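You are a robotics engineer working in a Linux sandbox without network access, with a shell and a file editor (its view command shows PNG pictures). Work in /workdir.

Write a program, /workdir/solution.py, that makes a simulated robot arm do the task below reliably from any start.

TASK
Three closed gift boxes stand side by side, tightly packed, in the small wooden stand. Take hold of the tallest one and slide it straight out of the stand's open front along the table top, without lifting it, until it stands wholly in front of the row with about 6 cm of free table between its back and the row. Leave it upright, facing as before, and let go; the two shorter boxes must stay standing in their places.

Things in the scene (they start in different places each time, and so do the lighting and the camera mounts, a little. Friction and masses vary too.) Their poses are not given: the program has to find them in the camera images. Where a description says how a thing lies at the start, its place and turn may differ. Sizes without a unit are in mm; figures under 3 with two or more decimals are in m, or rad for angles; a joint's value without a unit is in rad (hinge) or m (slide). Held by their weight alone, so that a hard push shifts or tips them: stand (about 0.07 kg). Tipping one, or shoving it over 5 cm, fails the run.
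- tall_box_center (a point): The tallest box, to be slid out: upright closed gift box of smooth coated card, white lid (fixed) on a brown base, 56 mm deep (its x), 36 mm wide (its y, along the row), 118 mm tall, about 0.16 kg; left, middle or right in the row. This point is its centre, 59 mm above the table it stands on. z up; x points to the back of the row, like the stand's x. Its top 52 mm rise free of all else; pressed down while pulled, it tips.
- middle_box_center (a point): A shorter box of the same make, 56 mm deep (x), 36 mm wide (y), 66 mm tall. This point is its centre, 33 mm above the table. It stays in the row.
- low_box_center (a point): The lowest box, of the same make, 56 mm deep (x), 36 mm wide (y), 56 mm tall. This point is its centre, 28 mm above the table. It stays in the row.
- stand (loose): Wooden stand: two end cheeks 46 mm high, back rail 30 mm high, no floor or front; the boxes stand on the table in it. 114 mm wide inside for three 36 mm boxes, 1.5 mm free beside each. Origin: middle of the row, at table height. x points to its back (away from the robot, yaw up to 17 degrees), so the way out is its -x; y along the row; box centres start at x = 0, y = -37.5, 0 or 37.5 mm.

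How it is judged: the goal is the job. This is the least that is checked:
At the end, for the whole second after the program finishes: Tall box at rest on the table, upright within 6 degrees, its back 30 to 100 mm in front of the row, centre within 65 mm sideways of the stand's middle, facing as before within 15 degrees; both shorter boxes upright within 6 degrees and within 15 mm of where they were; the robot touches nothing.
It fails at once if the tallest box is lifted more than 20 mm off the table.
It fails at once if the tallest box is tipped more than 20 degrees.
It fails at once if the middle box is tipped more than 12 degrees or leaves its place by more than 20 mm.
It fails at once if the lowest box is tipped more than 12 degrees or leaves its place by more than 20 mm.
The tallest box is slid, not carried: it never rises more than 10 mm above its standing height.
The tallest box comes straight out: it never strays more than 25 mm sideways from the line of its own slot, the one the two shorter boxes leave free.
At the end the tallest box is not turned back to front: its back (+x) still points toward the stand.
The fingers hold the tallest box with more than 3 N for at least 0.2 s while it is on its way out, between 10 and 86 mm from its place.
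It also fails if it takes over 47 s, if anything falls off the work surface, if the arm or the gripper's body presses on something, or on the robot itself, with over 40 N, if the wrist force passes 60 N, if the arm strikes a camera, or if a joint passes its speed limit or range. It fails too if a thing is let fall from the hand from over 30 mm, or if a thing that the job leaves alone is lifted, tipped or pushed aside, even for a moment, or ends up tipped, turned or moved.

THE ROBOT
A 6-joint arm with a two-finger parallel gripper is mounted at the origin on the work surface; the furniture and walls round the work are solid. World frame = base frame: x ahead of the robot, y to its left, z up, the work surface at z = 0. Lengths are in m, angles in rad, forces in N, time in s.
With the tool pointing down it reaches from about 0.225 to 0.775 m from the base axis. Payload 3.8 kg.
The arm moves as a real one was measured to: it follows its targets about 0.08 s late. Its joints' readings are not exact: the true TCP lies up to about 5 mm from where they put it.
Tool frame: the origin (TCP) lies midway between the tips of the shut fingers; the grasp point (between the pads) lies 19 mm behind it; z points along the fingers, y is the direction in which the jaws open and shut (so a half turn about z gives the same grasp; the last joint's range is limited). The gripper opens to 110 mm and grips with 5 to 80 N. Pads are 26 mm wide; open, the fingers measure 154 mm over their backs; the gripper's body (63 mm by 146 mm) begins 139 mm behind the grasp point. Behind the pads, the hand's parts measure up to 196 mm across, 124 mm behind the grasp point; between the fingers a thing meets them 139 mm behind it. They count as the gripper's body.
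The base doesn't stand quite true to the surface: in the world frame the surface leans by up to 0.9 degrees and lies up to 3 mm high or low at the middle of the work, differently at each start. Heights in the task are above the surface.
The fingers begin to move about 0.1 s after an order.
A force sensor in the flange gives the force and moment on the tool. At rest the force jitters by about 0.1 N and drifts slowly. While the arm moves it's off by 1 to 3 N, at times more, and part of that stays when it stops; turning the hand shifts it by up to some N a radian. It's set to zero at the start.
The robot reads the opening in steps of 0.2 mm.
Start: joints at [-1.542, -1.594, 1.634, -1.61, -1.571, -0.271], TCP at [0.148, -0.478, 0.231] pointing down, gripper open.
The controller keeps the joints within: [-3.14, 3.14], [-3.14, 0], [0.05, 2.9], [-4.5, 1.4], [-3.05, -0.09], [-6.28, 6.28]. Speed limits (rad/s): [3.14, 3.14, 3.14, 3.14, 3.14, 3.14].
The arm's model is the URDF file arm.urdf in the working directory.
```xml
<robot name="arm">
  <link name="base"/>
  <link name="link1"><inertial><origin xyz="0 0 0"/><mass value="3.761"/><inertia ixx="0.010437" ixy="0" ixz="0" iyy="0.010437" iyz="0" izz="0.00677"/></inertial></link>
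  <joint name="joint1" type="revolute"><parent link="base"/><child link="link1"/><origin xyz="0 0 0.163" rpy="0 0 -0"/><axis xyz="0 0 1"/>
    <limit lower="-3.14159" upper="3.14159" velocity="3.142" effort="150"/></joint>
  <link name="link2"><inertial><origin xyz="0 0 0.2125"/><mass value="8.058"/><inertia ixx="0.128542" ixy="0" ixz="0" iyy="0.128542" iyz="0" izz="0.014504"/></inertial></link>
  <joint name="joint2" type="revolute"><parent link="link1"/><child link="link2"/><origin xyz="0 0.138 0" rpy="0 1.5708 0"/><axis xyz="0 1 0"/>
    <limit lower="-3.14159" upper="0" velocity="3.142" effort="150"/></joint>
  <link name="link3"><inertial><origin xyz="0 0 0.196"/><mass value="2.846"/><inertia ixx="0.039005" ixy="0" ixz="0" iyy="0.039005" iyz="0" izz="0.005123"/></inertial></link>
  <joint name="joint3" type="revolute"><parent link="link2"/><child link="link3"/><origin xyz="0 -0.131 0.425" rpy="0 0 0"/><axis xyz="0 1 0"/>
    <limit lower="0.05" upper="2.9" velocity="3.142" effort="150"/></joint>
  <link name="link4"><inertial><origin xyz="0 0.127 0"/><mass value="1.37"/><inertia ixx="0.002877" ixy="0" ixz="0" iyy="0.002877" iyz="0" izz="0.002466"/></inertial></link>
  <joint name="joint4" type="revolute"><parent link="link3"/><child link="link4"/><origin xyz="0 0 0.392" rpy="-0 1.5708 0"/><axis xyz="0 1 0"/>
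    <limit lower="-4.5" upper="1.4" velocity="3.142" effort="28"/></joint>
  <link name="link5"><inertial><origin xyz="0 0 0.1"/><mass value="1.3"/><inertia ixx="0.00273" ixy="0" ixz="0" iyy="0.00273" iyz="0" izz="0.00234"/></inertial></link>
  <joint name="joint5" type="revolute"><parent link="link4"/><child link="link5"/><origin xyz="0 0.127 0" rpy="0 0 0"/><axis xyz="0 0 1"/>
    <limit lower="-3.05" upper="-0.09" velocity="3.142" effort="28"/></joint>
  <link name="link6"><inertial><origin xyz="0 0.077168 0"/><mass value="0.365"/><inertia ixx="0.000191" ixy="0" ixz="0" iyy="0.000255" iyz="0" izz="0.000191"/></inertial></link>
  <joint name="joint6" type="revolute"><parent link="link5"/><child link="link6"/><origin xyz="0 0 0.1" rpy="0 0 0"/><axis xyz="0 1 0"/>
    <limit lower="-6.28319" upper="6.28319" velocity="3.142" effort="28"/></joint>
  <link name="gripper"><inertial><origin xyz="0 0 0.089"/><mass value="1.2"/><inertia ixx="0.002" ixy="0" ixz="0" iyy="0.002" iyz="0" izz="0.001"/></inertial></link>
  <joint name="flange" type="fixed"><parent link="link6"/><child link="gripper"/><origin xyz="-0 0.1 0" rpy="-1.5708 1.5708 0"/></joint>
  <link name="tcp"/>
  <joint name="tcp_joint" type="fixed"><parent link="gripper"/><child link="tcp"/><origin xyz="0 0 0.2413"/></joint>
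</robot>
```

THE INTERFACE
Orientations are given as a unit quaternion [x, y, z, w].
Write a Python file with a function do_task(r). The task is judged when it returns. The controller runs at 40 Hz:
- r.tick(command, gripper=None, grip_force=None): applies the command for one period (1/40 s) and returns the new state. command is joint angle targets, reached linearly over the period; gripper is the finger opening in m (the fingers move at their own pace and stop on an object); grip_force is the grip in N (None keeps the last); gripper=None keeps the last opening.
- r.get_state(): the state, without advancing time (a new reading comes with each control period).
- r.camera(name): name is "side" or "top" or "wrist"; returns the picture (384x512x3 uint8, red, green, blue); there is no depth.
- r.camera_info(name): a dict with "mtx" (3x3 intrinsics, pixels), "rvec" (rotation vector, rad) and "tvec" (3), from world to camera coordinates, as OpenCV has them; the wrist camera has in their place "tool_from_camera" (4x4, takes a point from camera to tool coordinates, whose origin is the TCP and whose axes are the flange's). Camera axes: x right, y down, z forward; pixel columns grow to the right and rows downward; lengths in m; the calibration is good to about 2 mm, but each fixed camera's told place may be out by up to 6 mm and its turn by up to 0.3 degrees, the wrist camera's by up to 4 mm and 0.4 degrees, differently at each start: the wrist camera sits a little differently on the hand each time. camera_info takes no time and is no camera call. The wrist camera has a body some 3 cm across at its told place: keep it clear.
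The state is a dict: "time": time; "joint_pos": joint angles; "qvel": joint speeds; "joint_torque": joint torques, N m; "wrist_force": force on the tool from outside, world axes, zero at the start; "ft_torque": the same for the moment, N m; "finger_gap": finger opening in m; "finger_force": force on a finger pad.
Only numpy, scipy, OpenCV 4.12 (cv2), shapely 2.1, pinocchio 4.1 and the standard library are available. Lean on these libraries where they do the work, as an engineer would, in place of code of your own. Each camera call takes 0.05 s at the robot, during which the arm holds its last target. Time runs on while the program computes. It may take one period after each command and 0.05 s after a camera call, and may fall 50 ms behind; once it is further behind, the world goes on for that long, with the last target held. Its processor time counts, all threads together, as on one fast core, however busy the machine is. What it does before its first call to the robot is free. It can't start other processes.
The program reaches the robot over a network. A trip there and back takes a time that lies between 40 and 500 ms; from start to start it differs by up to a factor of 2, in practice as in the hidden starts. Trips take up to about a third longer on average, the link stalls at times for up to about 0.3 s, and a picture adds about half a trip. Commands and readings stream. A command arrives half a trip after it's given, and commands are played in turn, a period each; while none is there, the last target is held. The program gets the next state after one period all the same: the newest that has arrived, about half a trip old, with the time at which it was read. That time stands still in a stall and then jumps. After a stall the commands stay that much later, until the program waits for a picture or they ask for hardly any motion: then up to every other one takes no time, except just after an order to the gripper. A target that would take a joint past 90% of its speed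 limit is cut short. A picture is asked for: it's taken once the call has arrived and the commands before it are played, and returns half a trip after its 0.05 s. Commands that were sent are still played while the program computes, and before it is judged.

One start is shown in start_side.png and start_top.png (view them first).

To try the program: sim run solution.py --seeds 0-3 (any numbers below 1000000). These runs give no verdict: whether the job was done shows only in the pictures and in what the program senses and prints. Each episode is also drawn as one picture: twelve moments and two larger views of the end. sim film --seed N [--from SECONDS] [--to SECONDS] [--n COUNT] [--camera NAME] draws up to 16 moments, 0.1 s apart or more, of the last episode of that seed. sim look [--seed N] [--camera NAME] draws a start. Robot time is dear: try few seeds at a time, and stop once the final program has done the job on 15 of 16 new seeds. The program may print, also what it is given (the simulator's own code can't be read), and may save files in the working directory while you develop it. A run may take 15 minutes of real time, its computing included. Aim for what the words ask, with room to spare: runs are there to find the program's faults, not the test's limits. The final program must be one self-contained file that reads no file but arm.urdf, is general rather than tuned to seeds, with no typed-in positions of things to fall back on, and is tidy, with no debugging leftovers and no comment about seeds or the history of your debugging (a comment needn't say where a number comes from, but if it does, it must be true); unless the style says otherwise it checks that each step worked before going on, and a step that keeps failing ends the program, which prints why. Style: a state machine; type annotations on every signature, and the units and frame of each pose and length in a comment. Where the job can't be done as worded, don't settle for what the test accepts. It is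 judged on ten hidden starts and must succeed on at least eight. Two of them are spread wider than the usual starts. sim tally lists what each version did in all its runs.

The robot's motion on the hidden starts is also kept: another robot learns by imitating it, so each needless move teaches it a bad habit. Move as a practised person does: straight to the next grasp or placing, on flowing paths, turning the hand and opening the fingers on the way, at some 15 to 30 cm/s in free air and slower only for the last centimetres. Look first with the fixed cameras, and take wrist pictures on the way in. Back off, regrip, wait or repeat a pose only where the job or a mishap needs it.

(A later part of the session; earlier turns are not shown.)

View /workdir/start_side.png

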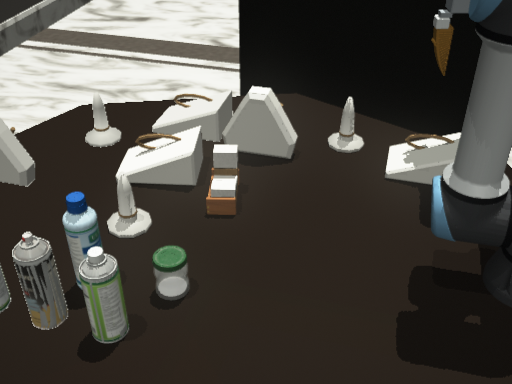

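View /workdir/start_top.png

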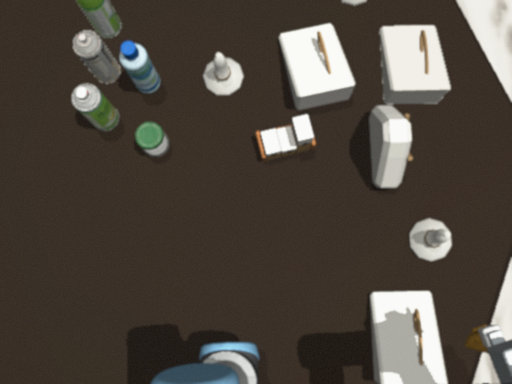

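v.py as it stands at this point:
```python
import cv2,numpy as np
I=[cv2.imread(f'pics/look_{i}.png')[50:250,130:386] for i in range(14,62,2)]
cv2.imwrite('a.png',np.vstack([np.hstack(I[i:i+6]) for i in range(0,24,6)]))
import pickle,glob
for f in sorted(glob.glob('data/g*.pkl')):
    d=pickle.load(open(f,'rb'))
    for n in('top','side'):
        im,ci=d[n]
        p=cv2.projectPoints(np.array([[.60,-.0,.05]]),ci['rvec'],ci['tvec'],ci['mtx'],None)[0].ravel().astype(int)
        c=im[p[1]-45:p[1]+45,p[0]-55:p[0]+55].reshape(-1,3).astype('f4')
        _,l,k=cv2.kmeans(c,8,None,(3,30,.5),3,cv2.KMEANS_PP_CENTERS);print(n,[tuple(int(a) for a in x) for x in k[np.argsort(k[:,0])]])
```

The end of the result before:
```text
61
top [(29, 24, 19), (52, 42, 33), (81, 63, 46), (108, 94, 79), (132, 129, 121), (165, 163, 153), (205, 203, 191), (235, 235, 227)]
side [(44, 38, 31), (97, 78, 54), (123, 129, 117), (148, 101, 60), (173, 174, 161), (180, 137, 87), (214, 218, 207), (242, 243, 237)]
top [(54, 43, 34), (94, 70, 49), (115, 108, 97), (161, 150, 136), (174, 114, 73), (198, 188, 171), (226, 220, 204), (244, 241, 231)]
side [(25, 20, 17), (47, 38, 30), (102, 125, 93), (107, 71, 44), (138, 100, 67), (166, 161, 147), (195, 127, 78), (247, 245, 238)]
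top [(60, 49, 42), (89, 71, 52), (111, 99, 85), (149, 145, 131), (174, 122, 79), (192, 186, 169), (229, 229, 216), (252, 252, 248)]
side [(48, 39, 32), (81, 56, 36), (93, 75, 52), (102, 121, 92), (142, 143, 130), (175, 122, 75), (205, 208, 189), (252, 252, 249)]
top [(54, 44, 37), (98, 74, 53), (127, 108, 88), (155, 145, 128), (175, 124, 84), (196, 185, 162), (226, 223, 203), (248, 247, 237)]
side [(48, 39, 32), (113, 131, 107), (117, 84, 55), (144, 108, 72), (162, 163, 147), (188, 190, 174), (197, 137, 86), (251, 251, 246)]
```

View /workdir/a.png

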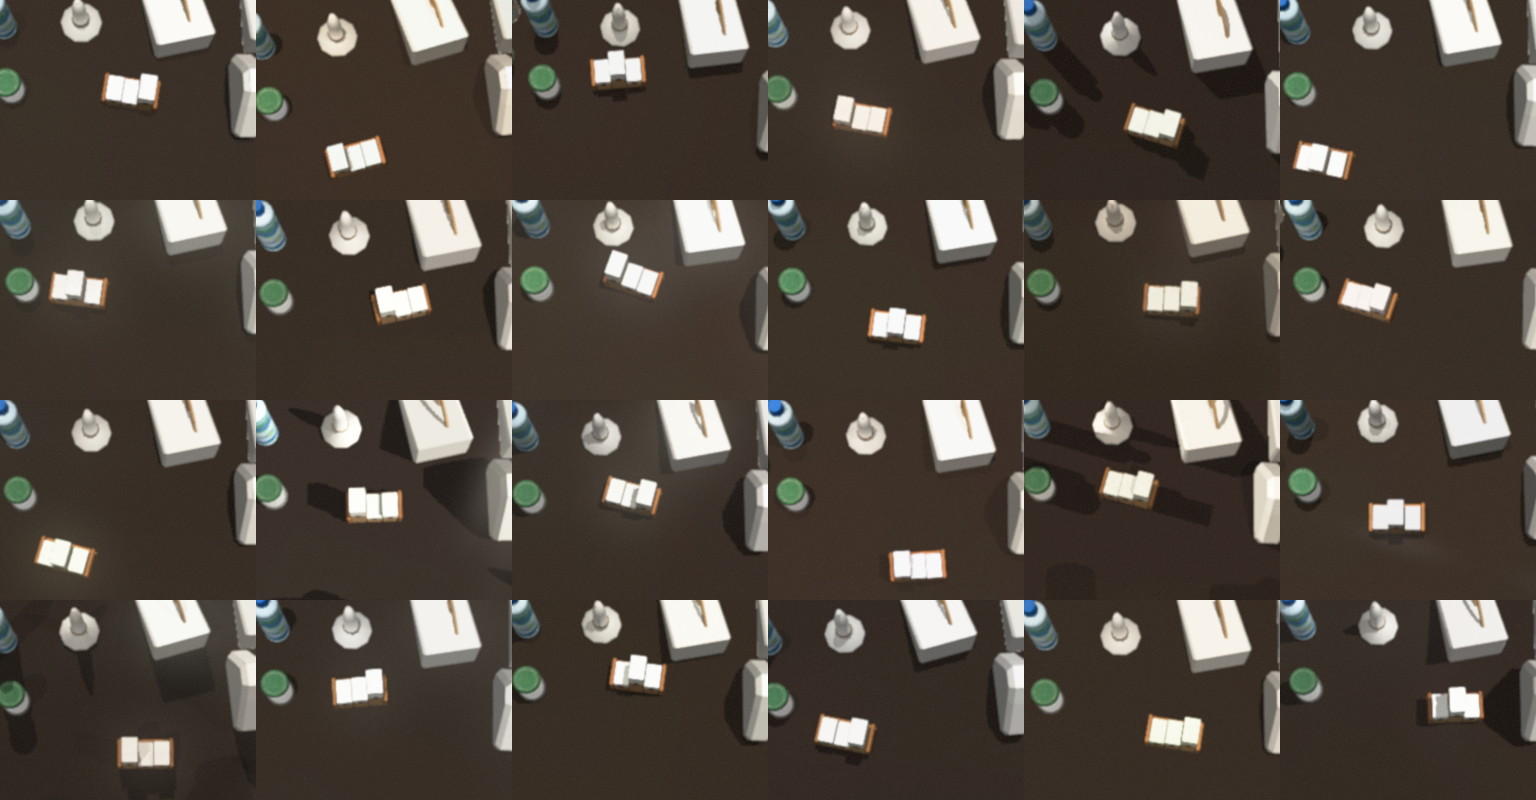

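```bash
cd /workdir; cat > p1.py <<'E'
from __future__ import annotations
import itertools
from dataclasses import dataclass, replace
import cv2, numpy as np
from scipy.spatial.transform import Rotation
Array=np.ndarray
BOX_DEPTH,BOX_WIDTH,SLOT_PITCH=.056,.036,.0375
TALL,MIDDLE,LOW=.118,.066,.056
LID_SHARE=.37
WHITE,WOOD=1,2
def pose(R,p):
    T=np.eye(4);T[:3,:3]=R;T[:3,3]=p;return T
def yawed(yaw,p): return pose(Rotation.from_euler('z',yaw).as_matrix(),p)
def apply(T,p): return p@T[:3,:3].T+T[:3,3]
@dataclass
class View:
    image:Array; mtx:Array; world_from_camera:Array
    def project(s,p):
        c=apply(np.linalg.inv(s.world_from_camera),p)@s.mtx.T; return c[...,:2]/c[...,2:]
    def rays(s,px):
        return np.concatenate([px,np.ones_like(px[...,:1])],-1)@(s.world_from_camera[:3,:3]@np.linalg.inv(s.mtx)).T
    def on_plane(s,px,z):
        r=s.rays(px);o=s.world_from_camera[:3,3];return o+r*(z-o[2])/r[2]
def fixed_view(im,ci):
    return View(im,ci['mtx'],np.linalg.inv(pose(cv2.Rodrigues(np.asarray(ci['rvec']))[0],ci['tvec'])))
def row_model(heights):
    b=[];m=[]
    for i,h in enumerate(heights):
        y=(i-1)*SLOT_PITCH;s=h*(1-LID_SHARE)
        for z0,z1,k in((0,s,WOOD),(s,h,WHITE)):
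            b.append([[-.028,y-.018,z0],[.028,y+.018,z1]]);m.append(k)
    b+=[[[-.028,.057,0],[.037,.064,.046]],[[-.028,-.064,0],[.037,-.057,.046]],[[.030,-.057,0],[.037,.057,.03]]];m+=[WOOD]*3
    return np.array(b),np.array(m)
def cast(blocks,o,rays):
    inv=(1/np.where(np.abs(rays)<1e-9,1e-9,rays)).astype('f4').T
    rel=(blocks-o).astype('f4')
    a=rel[:,0,:,None]*inv;b=rel[:,1,:,None]*inv
    near=np.minimum(a,b).max(1);far=np.maximum(a,b).min(1)
    near[near>far]=np.inf
    return near.min(0),near.argmin(0)
def materials(im):
    f=im.astype('f4');r,g,b=f[...,0],f[...,1],f[...,2]
    sat=(f.max(2)-f.min(2))/(f.max(2)+1)
    white=np.clip((b-60)/40,0,1)*np.clip((.4-sat)/.15,0,1)
    wood=np.clip((r-b-25)/20,0,1)*np.clip((sat-.3)/.12,0,1)*(r>g)
    return np.dstack([white,wood]).astype('f4')
def render(v,T,heights,margin=4):
    blocks,m=row_model(heights)
    px=v.project(apply(T,np.array(list(itertools.product(*zip(blocks.min((0,1)),blocks.max((0,1))))))))
    lo=np.floor(px.min(0)).astype(int)-margin;hi=np.ceil(px.max(0)).astype(int)+margin
    g=np.stack(np.meshgrid(np.arange(lo[0],hi[0]),np.arange(lo[1],hi[1])),-1).astype(float)
    d,i=cast(blocks,apply(np.linalg.inv(T),v.world_from_camera[:3,3]),v.rays(g.reshape(-1,2))@T[:3,:3])
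    lab=np.where(np.isfinite(d),m[i],0).reshape(g.shape[:2])
    return cv2.GaussianBlur(np.dstack([lab==WHITE,lab==WOOD]).astype('f4'),(0,0),.8),lo
def match(maps,tpl,lo,reach):
    h,w=tpl.shape[:2]
    win=cv2.warpAffine(maps,np.float32([[1,0,reach-lo[0]],[0,1,reach-lo[1]]]),(w+2*reach,h+2*reach))
    _,s,_,at=cv2.minMaxLoc(cv2.matchTemplate(win,tpl,cv2.TM_CCOEFF_NORMED))
    return s,np.array(at)-reach
def locate(top,side):
    mt,ms=materials(top.image),materials(side.image)
    c=top.on_plane(top.mtx[:2,2],0.)
    best=[]
    for yaw in np.radians(np.arange(-28,29,8)):
        tpl,lo=render(top,yawed(yaw,c),(MIDDLE,)*3)
        _,s,_,at=cv2.minMaxLoc(cv2.matchTemplate(mt,tpl,cv2.TM_CCOEFF_NORMED))
        p=top.on_plane(top.project(c+[0,0,MIDDLE])+at-lo,MIDDLE)*[1,1,0]
        best.append((s,yaw,p))
    s0,yaw,p=max(best,key=lambda b:b[0])
    def sc(h,yaw):
        s,sh=match(mt,*render(top,yawed(yaw,p),h),6)
        q=top.on_plane(top.project(p+[0,0,MIDDLE])+sh,MIDDLE)*[1,1,0]
        s2,_=match(ms,*render(side,yawed(yaw,q),h),10)
        return (s+s2)/2,s,s2,h,yaw,q
    R=sorted([sc(h,yaw) for h in itertools.permutations((TALL,MIDDLE,LOW))],key=lambda b:-b[0])
    b=max([sc(R[0][3],yaw+d) for d in np.radians(np.arange(-8,9,2))],key=lambda b:b[0])
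    R=sorted([sc(h,b[4]) for h in itertools.permutations((TALL,MIDDLE,LOW))],key=lambda b:-b[0])
    return s0,R
if __name__=='__main__':
    import pickle,glob,time
    cv2.setNumThreads(1)
    D=[pickle.load(open(f,'rb')) for f in sorted(glob.glob('data/g*.pkl'))]
    for d in D:
        t=time.time();s0,R=locate(fixed_view(*d['top']),fixed_view(*d['side']))
        print(round(time.time()-t,2),round(s0,2),np.degrees(R[0][4]),R[0][5].round(3),[(round(r[1],2),round(r[2],2),r[3]) for r in R[:3]])
    for i in range(14,62,2):
        s0,R=locate(fixed_view(cv2.imread(f'pics/look_{i}.png')[...,::-1],d['top'][1]),fixed_view(cv2.imread(f'pics/look_{i+1}.png')[...,::-1],d['side'][1]))
        print(i//2,round(s0,2),np.degrees(R[0][4]).round(),R[0][5].round(3),[(round(r[1],2),round(r[2],2),r[3].index(TALL)) for r in R[:3]])
E
python p1.py
```

```text
0.45 0.78 -13.999999999999998 [0.608 0.001 0.   ] [(0.92, 0.97, (0.066, 0.056, 0.118)), (0.9, 0.94, (0.056, 0.066, 0.118)), (0.71, 0.61, (0.056, 0.118, 0.066))]
0.42 0.82 16.0 [0.666 0.047 0.   ] [(0.93, 0.83, (0.066, 0.118, 0.056)), (0.92, 0.77, (0.056, 0.118, 0.066)), (0.8, 0.6, (0.118, 0.066, 0.056))]
0.37 0.8 2.0 [ 0.68  -0.088  0.   ] [(0.85, 0.74, (0.118, 0.056, 0.066)), (0.84, 0.69, (0.118, 0.066, 0.056)), (0.65, 0.53, (0.056, 0.118, 0.066))]
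0.42 0.83 -18.0 [ 0.539 -0.06   0.   ] [(0.91, 0.95, (0.056, 0.066, 0.118)), (0.9, 0.94, (0.066, 0.056, 0.118)), (0.79, 0.61, (0.056, 0.118, 0.066))]
7 0.79 -12.0 [ 0.678 -0.053  0.   ] [(0.81, 0.36, 0), (0.83, 0.33, 0), (0.68, 0.36, 2)]
8 0.79 18.0 [0.521 0.021 0.   ] [(0.89, 0.78, 2), (0.88, 0.78, 2), (0.76, 0.45, 1)]
9 0.82 12.0 [0.727 0.006 0.   ] [(0.75, 0.54, 1), (0.72, 0.51, 1), (0.67, 0.41, 2)]
10 0.81 -12.0 [0.616 0.036 0.   ] [(0.93, 0.83, 2), (0.92, 0.8, 2), (0.75, 0.57, 1)]
11 0.86 -18.0 [ 0.598 -0.051  0.   ] [(0.91, 0.93, 0), (0.9, 0.87, 0), (0.8, 0.65, 1)]
12 0.82 -10.0 [0.512 0.154 0.   ] [(0.92, 0.52, 1), (0.9, 0.49, 1), (0.82, 0.54, 0)]
13 0.81 -16.0 [0.681 0.074 0.   ] [(0.74, 0.39, 0), (0.74, 0.37, 0), (0.82, 0.13, 1)]
14 0.84 14.0 [ 0.648 -0.088  0.   ] [(0.9, 0.86, 2), (0.89, 0.86, 2), (0.75, 0.58, 1)]
15 0.8 -20.0 [ 0.712 -0.03   0.   ] [(0.8, 0.59, 2), (0.82, 0.57, 2), (0.68, 0.46, 1)]
16 0.82 -6.0 [ 0.594 -0.048  0.   ] [(0.89, 0.94, 1), (0.89, 0.89, 1), (0.79, 0.7, 0)]
17 0.78 -2.0 [ 0.658 -0.093  0.   ] [(0.84, 0.8, 0), (0.83, 0.75, 0), (0.69, 0.6, 1)]
18 0.85 -18.0 [0.659 0.053 0.   ] [(0.96, 0.66, 0), (0.94, 0.63, 0), (0.83, 0.41, 1)]
19 0.83 -16.0 [0.521 0.104 0.   ] [(0.92, 0.96, 1), (0.9, 0.91, 1), (0.85, 0.68, 0)]
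20 0.8 4.0 [ 0.642 -0.023  0.   ] [(0.89, 0.41, 2), (0.89, 0.41, 2), (0.71, 0.3, 1)]
21 0.84 -14.0 [ 0.671 -0.025  0.   ] [(0.89, 0.71, 0), (0.87, 0.66, 0), (0.75, 0.47, 1)]
22 0.78 4.0 [ 0.499 -0.096  0.   ] [(0.9, 0.87, 2), (0.89, 0.87, 2), (0.79, 0.6, 1)]
23 0.88 -16.0 [0.688 0.01  0.   ] [(0.95, 0.78, 0), (0.94, 0.74, 0), (0.81, 0.53, 1)]
24 0.76 0.0 [ 0.615 -0.02   0.   ] [(0.83, 0.57, 1), (0.81, 0.53, 1), (0.67, 0.53, 0)]
25 0.8 -2.0 [ 0.527 -0.087  0.   ] [(0.9, 0.82, 2), (0.88, 0.81, 2), (0.78, 0.58, 1)]
26 0.84 6.0 [0.683 0.013 0.   ] [(0.89, 0.83, 0), (0.88, 0.78, 0), (0.74, 0.62, 1)]
27 0.83 -14.0 [ 0.715 -0.039  0.   ] [(0.74, 0.44, 0), (0.76, 0.37, 0), (0.84, 0.23, 1)]
28 0.82 -14.0 [0.578 0.077 0.   ] [(0.89, 0.46, 0), (0.9, 0.42, 0), (0.72, 0.49, 2)]
29 0.82 -10.0 [ 0.577 -0.097  0.   ] [(0.92, 0.81, 0), (0.9, 0.76, 0), (0.78, 0.58, 1)]
30 0.82 4.0 [ 0.643 -0.159  0.   ] [(0.88, 0.55, 1), (0.86, 0.53, 1), (0.7, 0.57, 0)]
```

```bash
cd /workdir; cat > hov.py <<'E'
import sys; sys.path.insert(0,'/workdir')
E
sed '/^if __name__/,$d' p1.py > hov.py; cat >> hov.py <<'E'
import pinocchio as pin, pickle, time
M=pin.buildModelFromUrdf('arm.urdf');D=M.createData();F=M.getFrameId('tcp')
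def fk(q):
    pin.framesForwardKinematics(M,D,q);return D.oMf[F].homogeneous.copy()
def ik(T,q):
    for _ in range(10):
        e=pin.log6(pin.SE3(np.linalg.inv(fk(q))@T)).vector
        if np.linalg.norm(e)<1e-6:break
        q=q+np.linalg.solve(pin.computeFrameJacobian(M,D,q,F),e)
    return q
def do_task(r):
    d={};log=[]
    for n in('top','side'): d[n]=(r.camera(n),r.camera_info(n))
    s0,R=locate(fixed_view(*d['top']),fixed_view(*d['side']))
    _,_,_,h,yaw,p=R[0];print(h,yaw,p)
    q=r.get_state()['joint_pos'];T=yawed(yaw,p);d['row']=(T,h)
    def move(G,dur,g=None):
        nonlocal q
        A=fk(q);rv=Rotation.from_matrix(G[:3,:3]@A[:3,:3].T).as_rotvec();n=int(dur*40)
        for i in range(1,n+1):
            u=i/n;u=u*u*(3-2*u)
            q=ik(pose(Rotation.from_rotvec(rv*u).as_matrix()@A[:3,:3],A[:3,3]+u*(G[:3,3]-A[:3,3])),q)
            log.append(r.tick(q,g))
    y=(h.index(TALL)-1)*SLOT_PITCH;dn=np.diag([-1.,1,-1])
    d['w']=[]
    def pic():
        d['w'].append((r.camera('wrist'),r.camera_info('wrist'),r.get_state(),q.copy()))
    move(T@pose(dn,[0,y,.165]),3.2,.08);pic()
    move(T@pose(dn,[0,y,.14]),.7);pic();d['i0']=len(log)
    move(T@pose(dn,[0,y,.14]),.7)
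    move(T@pose(dn,[-.116,y,.14]),2.5)
    move(T@pose(dn,[-.116,y,.14]),.7);pic()
    d['log']=log
    pickle.dump(d,open(f"data/h{int(time.time()*1000)}.pkl","wb"))
E
sim run hov.py --seeds 1-4
cat > v.py <<'E'
import pickle,glob,cv2,numpy as np
rows=[]
for f in sorted(glob.glob('data/h*.pkl')):
    d=pickle.load(open(f,'rb'))
    rows.append(np.hstack([w[0][...,::-1] for w in d['w']]))
    print(f,[(w[2]['time'],np.abs(w[2]['joint_pos']-w[3]).max().round(5),w[2]['finger_gap']) for w in d['w']])
    L=d['log'][d['i0']:]
    for s in L[::10]: print(round(s['time'],2),s['wrist_force'].round(2),s['ft_torque'].round(3))
cv2.imwrite('a.png',np.vstack(rows))
E
python v.py
```

View /workdir/a.png

```text
seed 1: ran (10.18 s, 0.42 s of it while the program computed)
  peaks (forces smoothed over 0.04 s; joint_speed as a share of its limit): {'wrist_N': 1.27, 'joint_speed': 0.25}
  printed:
    (0.066, 0.118, 0.056) 0.2792526803190927 [0.66629771 0.04679019 0.        ]
seed 2: ran (10.36 s, 0.43 s of it while the program computed)
  peaks (forces smoothed over 0.04 s; joint_speed as a share of its limit): {'wrist_N': 0.61, 'joint_speed': 0.25}
  printed:
    (0.066, 0.056, 0.118) -0.24434609527920612 [0.6081446  0.00118702 0.        ]
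seed 3: ran (10.48 s, 0.41 s of it while the program computed)
  peaks (forces smoothed over 0.04 s; joint_speed as a share of its limit): {'wrist_N': 0.56, 'joint_speed': 0.2}
  printed:
    (0.118, 0.056, 0.066) 0.03490658503988659 [ 0.67963799 -0.08756077  0.        ]
seed 4: ran (10.6 s, 0.43 s of it while the program computed)
  peaks (forces smoothed over 0.04 s; joint_speed as a share of its limit): {'wrist_N': 0.57, 'joint_speed': 0.21}
  printed:
    (0.066, 0.118, 0.056) -0.24434609527920614 [ 0.64138997 -0.05282526  0.        ]
seed 1 drawn, picture: /workdir/pics/film_8_1.png
seed 2 drawn, picture: /workdir/pics/film_8_2.png
seed 3 drawn, picture: /workdir/pics/film_8_3.png
seed 4 drawn, picture: /workdir/pics/film_8_4.png
4 run
data/h1799218966709.pkl [(4.15, np.float64(0.00015), 0.080012), (5.0417, np.float64(0.0002), 0.080012), (9.1333, np.float64(1e-05), 0.080012)]
5.07 [-1.74 -0.33 -0.63] [0.007 0.012 0.008]
5.32 [-2.07 -0.26 -0.58] [0.012 0.013 0.009]
5.57 [-1.94 -0.06 -0.86] [0.006 0.008 0.003]
5.82 [-1.65 -0.1  -0.69] [0.014 0.01  0.013]
6.07 [-1.67  0.17 -0.48] [ 0.017 -0.015 -0.001]
6.32 [-1.18  0.18 -0.63] [ 0.01  -0.021  0.005]
6.57 [-1.44  0.51 -0.02] [ 0.014  0.01  -0.007]
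6.82 [-1.58 -0.41 -0.63] [-0.    -0.002  0.013]
7.07 [-1.2  -0.67 -0.16] [0.004 0.005 0.003]
7.32 [-2.   -0.09 -1.05] [0.012 0.015 0.009]
7.57 [-0.85 -0.54 -0.99] [-0.002  0.015  0.007]
7.82 [-1.45 -0.48 -0.41] [0.015 0.016 0.003]
8.07 [-1.43 -0.25 -0.46] [0.006 0.033 0.002]
8.32 [-1.6  -0.63 -0.79] [ 0.007  0.033 -0.005]
8.57 [-1.39 -0.45 -1.01] [-0.001 -0.007  0.01 ]
8.82 [-1.15 -0.44 -1.16] [0.002 0.003 0.004]
data/h1799218967317.pkl [(4.0917, np.float64(0.00017), 0.080012), (4.9583, np.float64(0.00024), 0.080012), (9.025, np.float64(1e-05), 0.080012)]
4.98 [0.28 1.12 0.04] [ 0.008 -0.005  0.004]
5.23 [0.34 1.36 0.4 ] [ 0.02  -0.016  0.012]
5.48 [0.3  1.65 0.35] [ 0.001 -0.011  0.006]
5.73 [0.28 1.37 0.47] [-0.004  0.    -0.004]
5.98 [0.29 1.35 0.36] [-0.007 -0.038  0.008]
6.23 [0.99 1.02 0.02] [-0.005 -0.022 -0.006]
6.48 [ 0.08  1.46 -0.1 ] [ 0.006 -0.027  0.009]
6.73 [ 1.33  1.38 -0.61] [-0.004 -0.006  0.004]
6.98 [0.66 0.94 0.57] [ 0.007  0.005 -0.   ]
7.23 [-0.21  0.89  0.17] [ 0.008 -0.002  0.012]
7.48 [-0.03  1.34 -0.4 ] [-0.008  0.009  0.015]
7.73 [ 0.24  1.25 -0.51] [-0.001  0.025 -0.007]
7.98 [0.28 1.   0.34] [ 0.013  0.024 -0.01 ]
8.23 [-0.1   1.43  0.15] [0.007 0.025 0.003]
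8.48 [ 0.22  1.26 -0.1 ] [-0.005 -0.002  0.002]
8.73 [ 0.22  1.29 -0.31] [0.006 0.004 0.008]
data/h1799218967514.pkl [(3.9917, np.float64(0.00036), 0.080012), (4.825, np.float64(0.00036), 0.080012), (8.8583, np.float64(0.0), 0.080012)]
4.85 [1.53 7.07 0.61] [ 0.051  0.012 -0.111]
5.1 [1.25 7.1  0.42] [ 0.047 -0.001 -0.114]
5.35 [1.3  6.88 0.61] [ 0.052  0.011 -0.115]
5.6 [1.16 6.89 0.78] [ 0.043  0.008 -0.111]
5.85 [1.37 6.63 0.33] [ 0.058 -0.026 -0.108]
6.1 [1.46 7.24 0.  ] [ 0.046 -0.031 -0.13 ]
6.35 [ 0.91  6.55 -0.61] [ 0.055 -0.025 -0.115]
6.6 [ 1.9   7.04 -0.38] [ 0.051 -0.027 -0.115]
6.85 [ 1.5   7.56 -0.57] [ 0.048 -0.03  -0.13 ]
7.1 [0.94 6.81 0.13] [ 0.052 -0.002 -0.103]
7.35 [0.85 6.17 0.2 ] [ 0.047 -0.018 -0.105]
7.6 [ 1.58  7.03 -0.26] [ 0.049 -0.005 -0.113]
7.85 [1.15 7.2  0.11] [ 0.041  0.006 -0.119]
8.1 [1.49 6.61 0.62] [ 0.039  0.029 -0.109]
8.35 [1.82 6.72 0.52] [ 0.046 -0.008 -0.118]
8.6 [1.72 6.95 0.44] [ 0.045 -0.012 -0.116]
data/h1799218968054.pkl [(4.3167, np.float64(1e-05), 0.080012), (5.1917, np.float64(0.00024), 0.080012), (9.2583, np.float64(2e-05), 0.080012)]
5.22 [ 3.55 -0.78 -0.17] [-0.006 -0.112 -0.027]
5.47 [ 3.44 -0.74  0.18] [-0.009 -0.109 -0.015]
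5.72 [ 3.52 -0.9   0.23] [-0.015 -0.113 -0.004]
5.97 [ 3.52 -0.89  0.07] [-0.006 -0.12  -0.032]
6.22 [ 4.24 -1.1   0.43] [-0.043 -0.145 -0.021]
6.47 [ 3.64 -1.48 -0.54] [-0.034 -0.127 -0.028]
6.72 [ 4.3  -1.39 -0.45] [-0.044 -0.148 -0.029]
6.97 [ 4.53 -1.73 -0.38] [-0.038 -0.133 -0.035]
7.22 [ 4.09 -1.67 -0.03] [-0.024 -0.136 -0.032]
7.47 [ 4.08 -1.19 -0.42] [-0.04  -0.118 -0.028]
7.72 [ 4.04 -1.25  0.22] [-0.015 -0.126 -0.032]
7.97 [ 3.98 -0.65 -0.14] [-0.008 -0.109 -0.024]
8.22 [ 3.84 -0.54 -0.14] [ 0.005 -0.099 -0.022]
8.47 [ 3.42 -0.59 -0.03] [-0.016 -0.086 -0.037]
8.72 [ 3.92 -0.91 -0.31] [-0.021 -0.135 -0.032]
8.97 [ 4.15 -1.19 -0.14] [-0.032 -0.132 -0.027]
```

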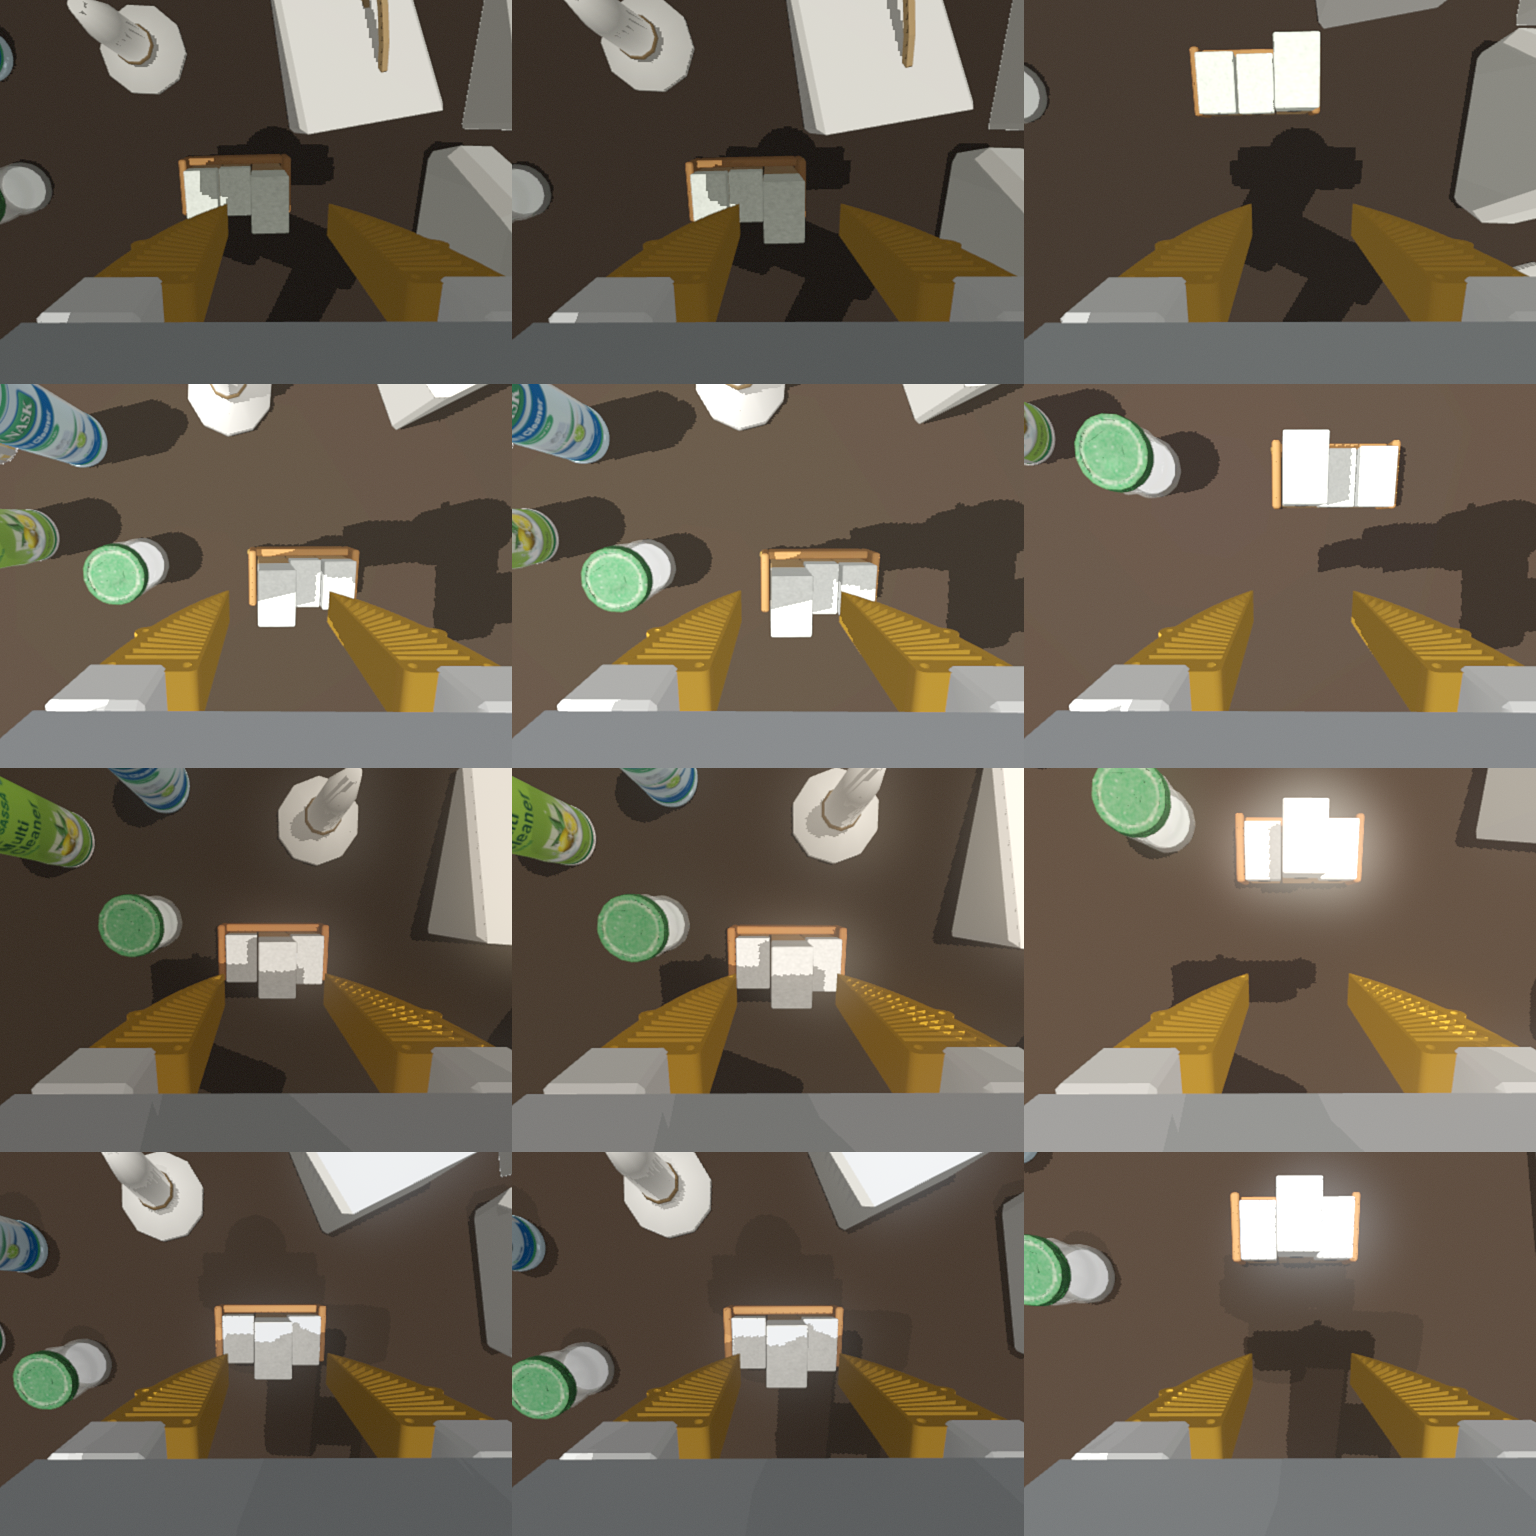

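```bash
cd /workdir; cat > v.py <<'E'
import pickle,glob,cv2,numpy as np
from hov import *
rows=[]
for f in sorted(glob.glob('data/h*.pkl')):
    d=pickle.load(open(f,'rb'))
    z=lambda a:cv2.resize(a[...,::-1],None,fx=4,fy=4,interpolation=cv2.INTER_NEAREST)
    rows.append(np.hstack([z(d['w'][1][0][145:265,165:375]),z(d['w'][2][0][15:135,165:385])]))
cv2.imwrite('a.png',np.vstack(rows))
ci=d['w'][0][1];v=View(None,ci['mtx'],ci['tool_from_camera'])
for x in(-.013,-.008,0,.008,.013): print(x,v.project(np.array([[x,.04,0],[x,-.04,0],[x,.04,-.04],[x,-.04,-.04]])).round(1).tolist())
E
python v.py
```

View /workdir/a.png

```text
-0.013 [[226.4, 202.1], [326.2, 202.2], [220.1, 216.3], [340.4, 216.4]]
-0.008 [[226.5, 208.1], [325.9, 208.2], [220.2, 223.5], [340.0, 223.6]]
0 [[226.7, 217.7], [325.4, 217.8], [220.5, 234.9], [339.3, 235.0]]
0.008 [[226.9, 227.1], [324.9, 227.2], [220.8, 246.0], [338.6, 246.1]]
0.013 [[227.0, 232.9], [324.6, 233.0], [221.0, 252.9], [338.1, 253.0]]
```

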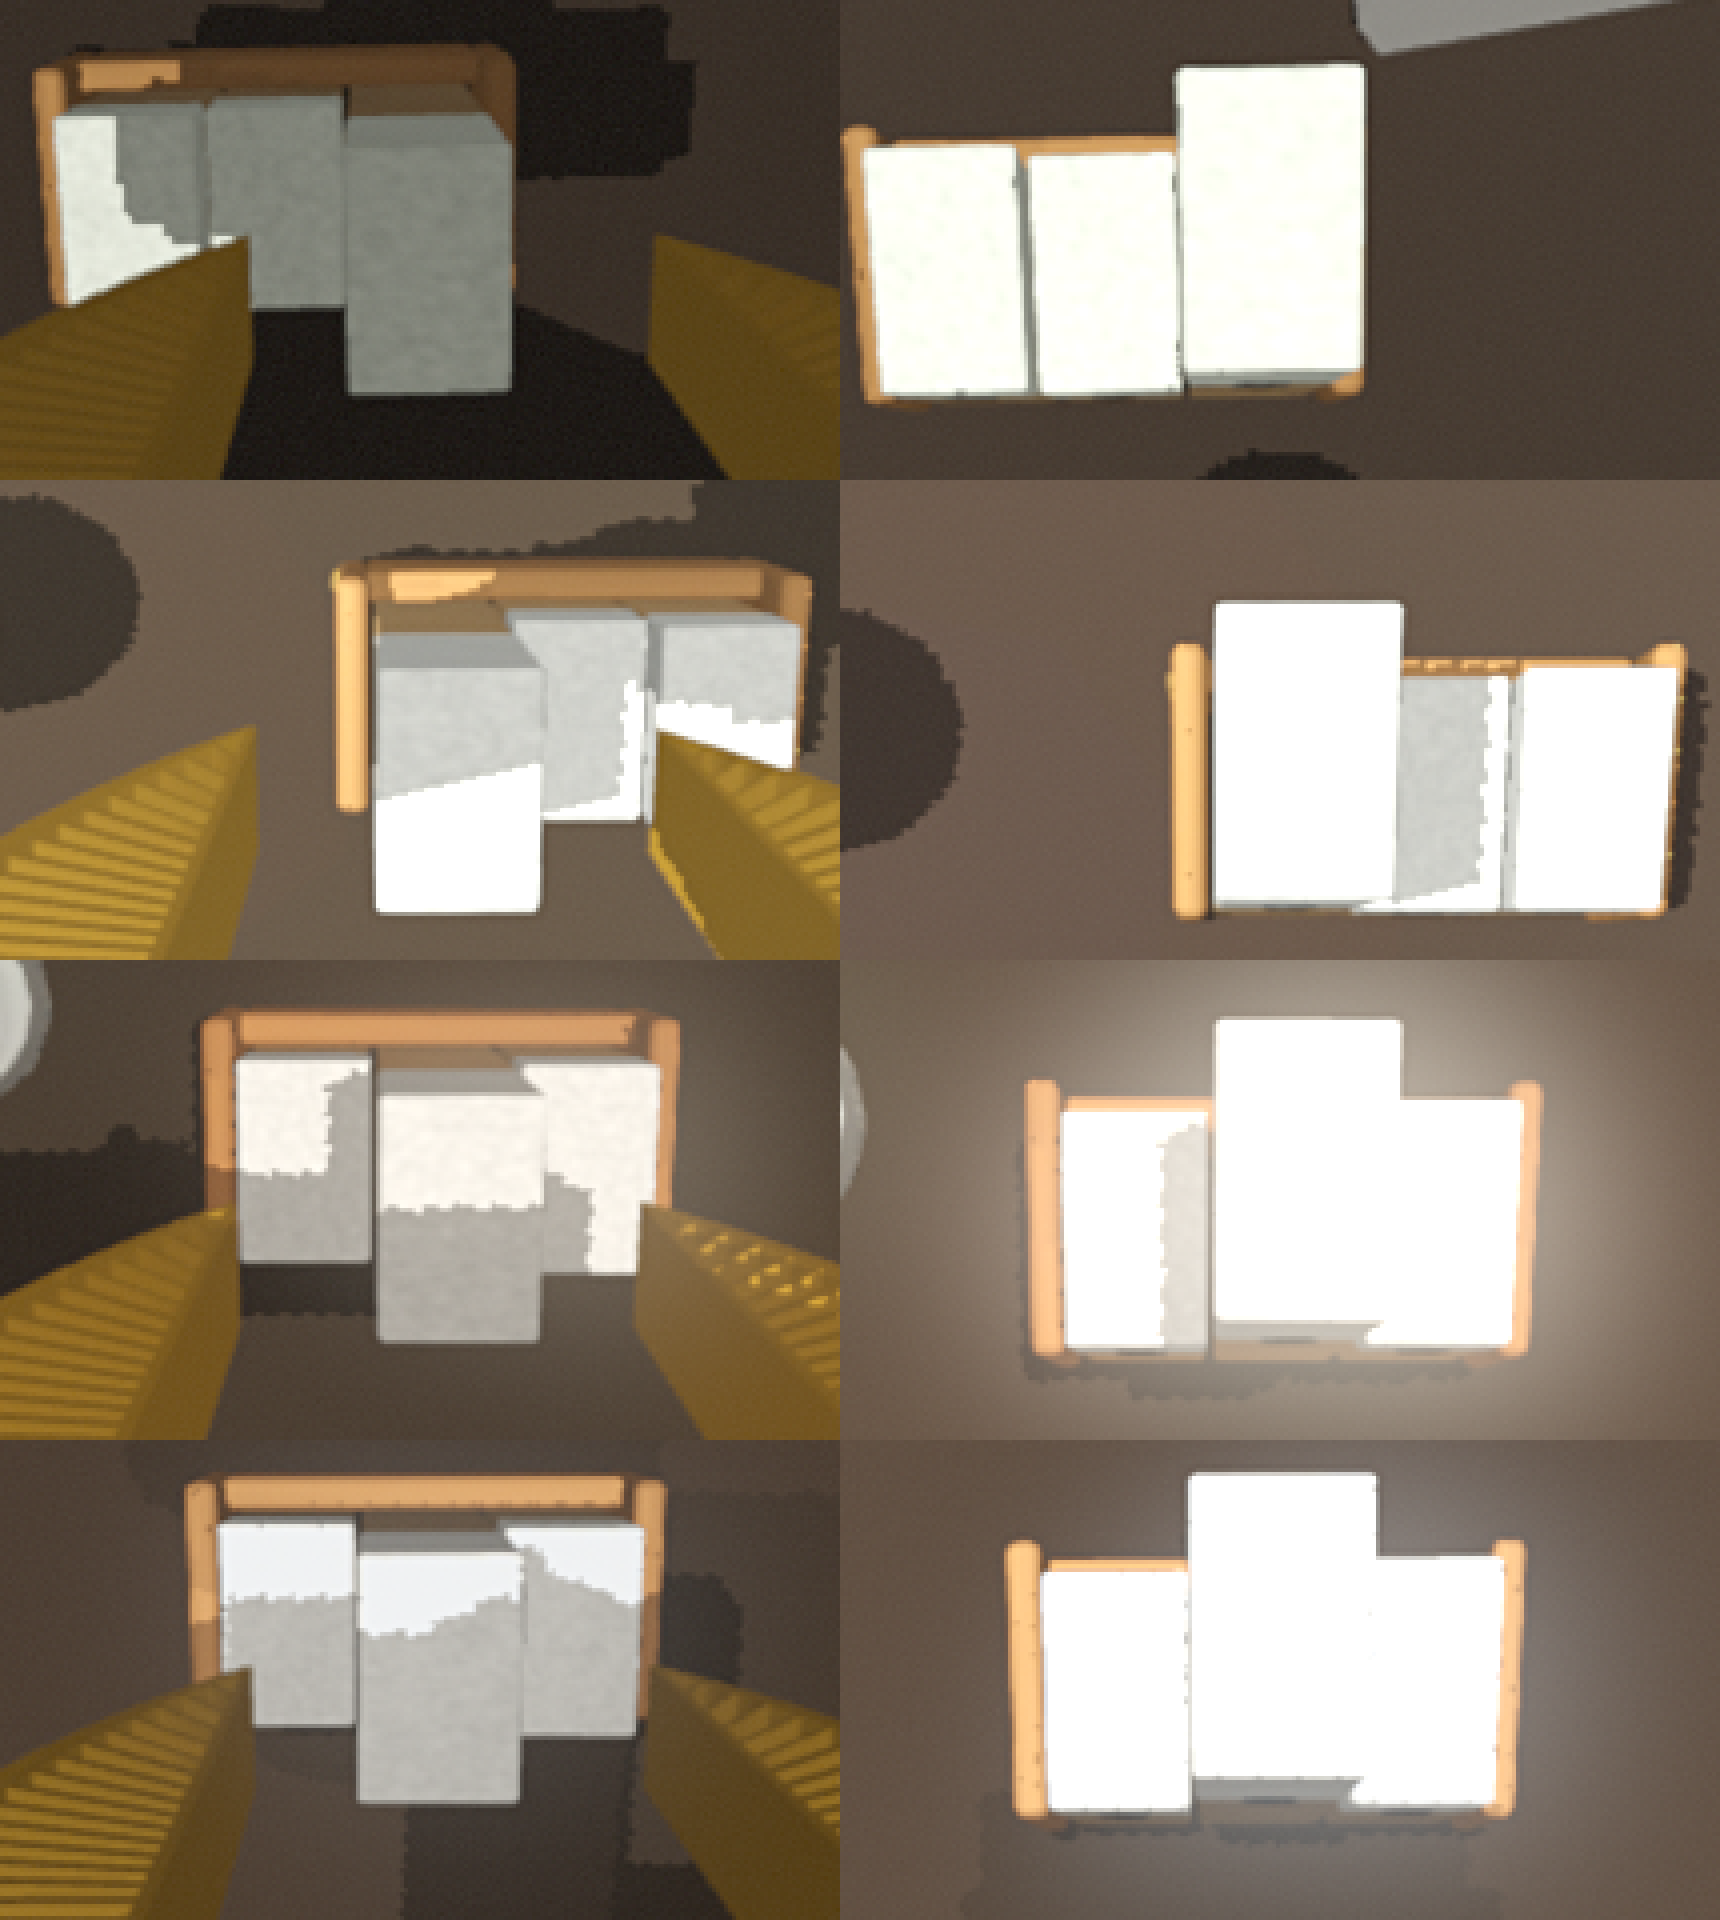

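```bash
cd /workdir; cat > p2.py <<'E'
from hov import *
from scipy.ndimage import map_coordinates
from scipy.optimize import least_squares
def outline(v,T,heights):
    blocks,m=row_model(heights)
    pts=[];tan=[]
    for lo,hi in blocks[m==WHITE]:
        for ax in range(3):
            o=[a for a in range(3) if a!=ax]
            t=np.arange(lo[ax]+.002,hi[ax]-.0019,.002)
            for c in itertools.product(*[(lo[a],hi[a]) for a in o]):
                p=np.empty((len(t),3));p[:,ax]=t;p[:,o]=c;pts.append(p);tan.append(np.tile(np.eye(3)[ax],(len(t),1)))
    pts=np.vstack(pts);tan=np.vstack(tan)
    px=v.project(apply(T,pts));d=v.project(apply(T,pts+1e-3*tan))-px
    L=np.linalg.norm(d,axis=1);n=d[:,::-1]*[1,-1]/L[:,None]
    o=apply(np.linalg.inv(T),v.world_from_camera[:3,3])
    def white(off):
        dd,i=cast(blocks,o,v.rays(px+off*n)@T[:3,:3]);return np.isfinite(dd)&(m[i]==WHITE)
    W=np.array([white(k) for k in(-2.5,-.1,.1,2.5)])
    fw=W[0]&W[1]&~W[2]&~W[3];bw=~W[0]&~W[1]&W[2]&W[3]
    n[bw]*=-1;k=(fw|bw)&(L>.5)
    return pts[k],n[k]
def find_edges(ch,px,n,reach):
    off=np.arange(-reach-1,reach+1.01,.25)
    s=px[:,None]+off[None,:,None]*n[:,None]
    prof=map_coordinates(ch,[s[...,1],s[...,0]],order=1,mode='nearest')
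    drop=prof[:,:-8]-prof[:,8:];off=off[4:-4]
    rel=drop/(prof[:,:-8]+20)
    i=rel.argmax(1)
    w=np.clip(drop,0,None)**2*(np.abs(off-off[i][:,None])<=1.5)
    return (w*off).sum(1)/(w.sum(1)+1e-9), rel.max(1)>.2
def refine(v,T,heights):
    mp=materials(v.image)
    s,sh=match(mp,*render(v,T,heights),25)
    c=T[:3,3]+[0,0,MIDDLE];T=T.copy();T[:2,3]=v.on_plane(v.project(c)+sh,c[2])[:2]
    blue=v.image[...,2].astype('f4')
    def mk(x): return T@pose(Rotation.from_rotvec(x[3:6]).as_matrix(),x[:3])
    x=np.zeros(7);prior=np.array([.02,.02,.006,.01,.01,.1,.4])
    for reach in(5,3,2,2):
        P,n=outline(v,mk(x),heights);px=v.project(apply(mk(x),P))
        e,ok=find_edges(blue,px,n,reach);P,n,tg=P[ok],n[ok],(px+e[:,None]*n)[ok]
        f=lambda x:np.r_[((v.project(apply(mk(x),P))-tg)*n).sum(1)+x[6],x/prior*.3]
        sol=least_squares(f,x,loss='soft_l1',f_scale=.3,x_scale=prior,max_nfev=8);x=sol.x
    res=sol.fun[:-7]
    return mk(x),s,x[6],np.median(abs(res)),(abs(res)<.7).sum()/len(ok),len(ok),tg,res
def finger_shift(im,ci,gap):
    v=View(im,ci['mtx'],ci['tool_from_camera']);f=im.astype('f4');ch=(f[...,1]-f[...,2])*3
    out=[]
    for sg in(1,-1):
        P=np.array([[x,sg*gap/2,0] for x in np.linspace(-.005,.005,9)])
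        px=v.project(P);e,ok=find_edges(ch,px,np.tile([sg,0.],(9,1)),9)
        out.append(np.median(e)*sg);print('   ',e.round(1),ok.sum())
    return np.mean(out)*.232/ci['mtx'][0,0]
if __name__=='__main__':
    import glob
    rows=[]
    for f in sorted(glob.glob('data/h*.pkl')):
        d=pickle.load(open(f,'rb'));T,h=d['row'];row=[];print(f)
        for im,ci,s,q in d['w']:
            v=View(im,ci['mtx'],fk(s['joint_pos'])@ci['tool_from_camera']);t=time.time()
            T2,sc,bl,med,inl,n,tg,res=refine(v,T,h);t=time.time()-t
            print(round(t,2),(apply(T2,np.array([0,(h.index(TALL)-1)*SLOT_PITCH,TALL]))*1e3).round(1),Rotation.from_matrix(T2[:3,:3]).as_euler('ZYX',degrees=True).round(2),np.round([sc,bl,med,inl,n],2))
            I=cv2.resize(im[...,::-1],None,fx=3,fy=3,interpolation=cv2.INTER_NEAREST)
            for p,e in zip(tg,res):cv2.circle(I,tuple(np.round(p*3+1).astype(int)),1,(0,255,0) if abs(e)<.5 else(0,0,255),-1)
            c=(tg.mean(0)*3).astype(int);c[1]=max(c[1],150);row.append(I[c[1]-150:c[1]+150,c[0]-250:c[0]+250])
        print('shift',finger_shift(im,ci,s['finger_gap']))
        rows.append(np.hstack(row))
    cv2.imwrite('a.png',np.vstack(rows))
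E
python p2.py
```

View /workdir/a.png

```text
data/h1799218966709.pkl
0.09 [ 681.8 -121.4  127.1] [ 3.37 -0.48 -0.07] [ 8.00e-01 -2.60e-01  9.00e-02  8.90e-01  1.67e+02]
0.07 [ 680.3 -122.3  123.3] [ 3.35 -0.74  0.46] [7.60e-01 1.00e-02 1.20e-01 8.60e-01 1.68e+02]
0.07 [ 679.5 -121.6  126.5] [ 3.2  -1.31  0.14] [ 9.00e-01 -4.30e-01  1.20e-01  1.00e+00  1.63e+02]
    [0.8 0.7 0.8 0.8 0.9 0.9 0.8 0.8 0.8] 9
    [-1.9 -1.9 -1.8 -1.9 -1.9 -2.1 -2.  -2.  -2. ] 9
shift 0.0011113739592156554
data/h1799218967317.pkl
0.07 [607.5  36.5 124.9] [-13.87   0.05   0.84] [ 7.50e-01 -7.00e-02  7.00e-02  8.70e-01  1.62e+02]
0.07 [606.4  35.6 122.4] [-14.06  -0.14   0.62] [6.90e-01 1.00e-01 7.00e-02 8.50e-01 1.62e+02]
0.07 [606.4  36.5 123.6] [-13.91  -0.38   0.45] [ 8.60e-01 -1.30e-01  8.00e-02  9.40e-01  1.58e+02]
    [2.1 2.1 2.  1.9 2.  2.1 2.2 2.1 2.1] 9
    [-2.7 -2.6 -2.6 -2.6 -2.7 -2.6 -2.6 -2.5 -2.4] 9
shift 0.0018875947307475855
data/h1799218967514.pkl
0.07 [671.4  44.5 128.5] [16.    1.87  0.43] [ 8.40e-01 -9.30e-01  1.30e-01  9.60e-01  1.63e+02]
0.07 [670.8  43.8 127.6] [15.82  1.68  0.31] [ 7.80e-01 -9.50e-01  1.30e-01  9.30e-01  1.61e+02]
0.07 [689.5  50.  123.3] [15.72  0.14  0.12] [ 4.40e-01 -2.50e-01  8.00e-02  2.00e-01  1.83e+02]
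    [-2.4 -2.5 -2.5 -2.3 -2.3 -2.4 -2.4 -2.4 -2.4] 9
    [1.7 1.6 1.6 1.6 1.6 1.7 1.9 1.8 1.7] 9
shift -0.0016764611512141206
data/h1799218968054.pkl
0.07 [648.5 -53.9 127.1] [-13.77   1.28  -0.26] [  0.81  -0.71   0.21   0.95 168.  ]
0.07 [649.3 -54.1 127.9] [-14.13   1.63  -0.12] [ 7.80e-01 -1.03e+00  1.60e-01  9.30e-01  1.68e+02]
0.09 [646.  -51.9 128.4] [-13.57  -0.51  -0.28] [ 6.10e-01 -1.09e+00  1.20e-01  9.30e-01  1.70e+02]
    [1.5 1.4 1.3 1.3 1.2 1.4 1.4 1.3 1.4] 9
    [-0.4 -0.5 -0.6 -0.6 -0.7 -0.7 -0.8 -0.9 -0.7] 9
shift 0.0008325848758494762
```

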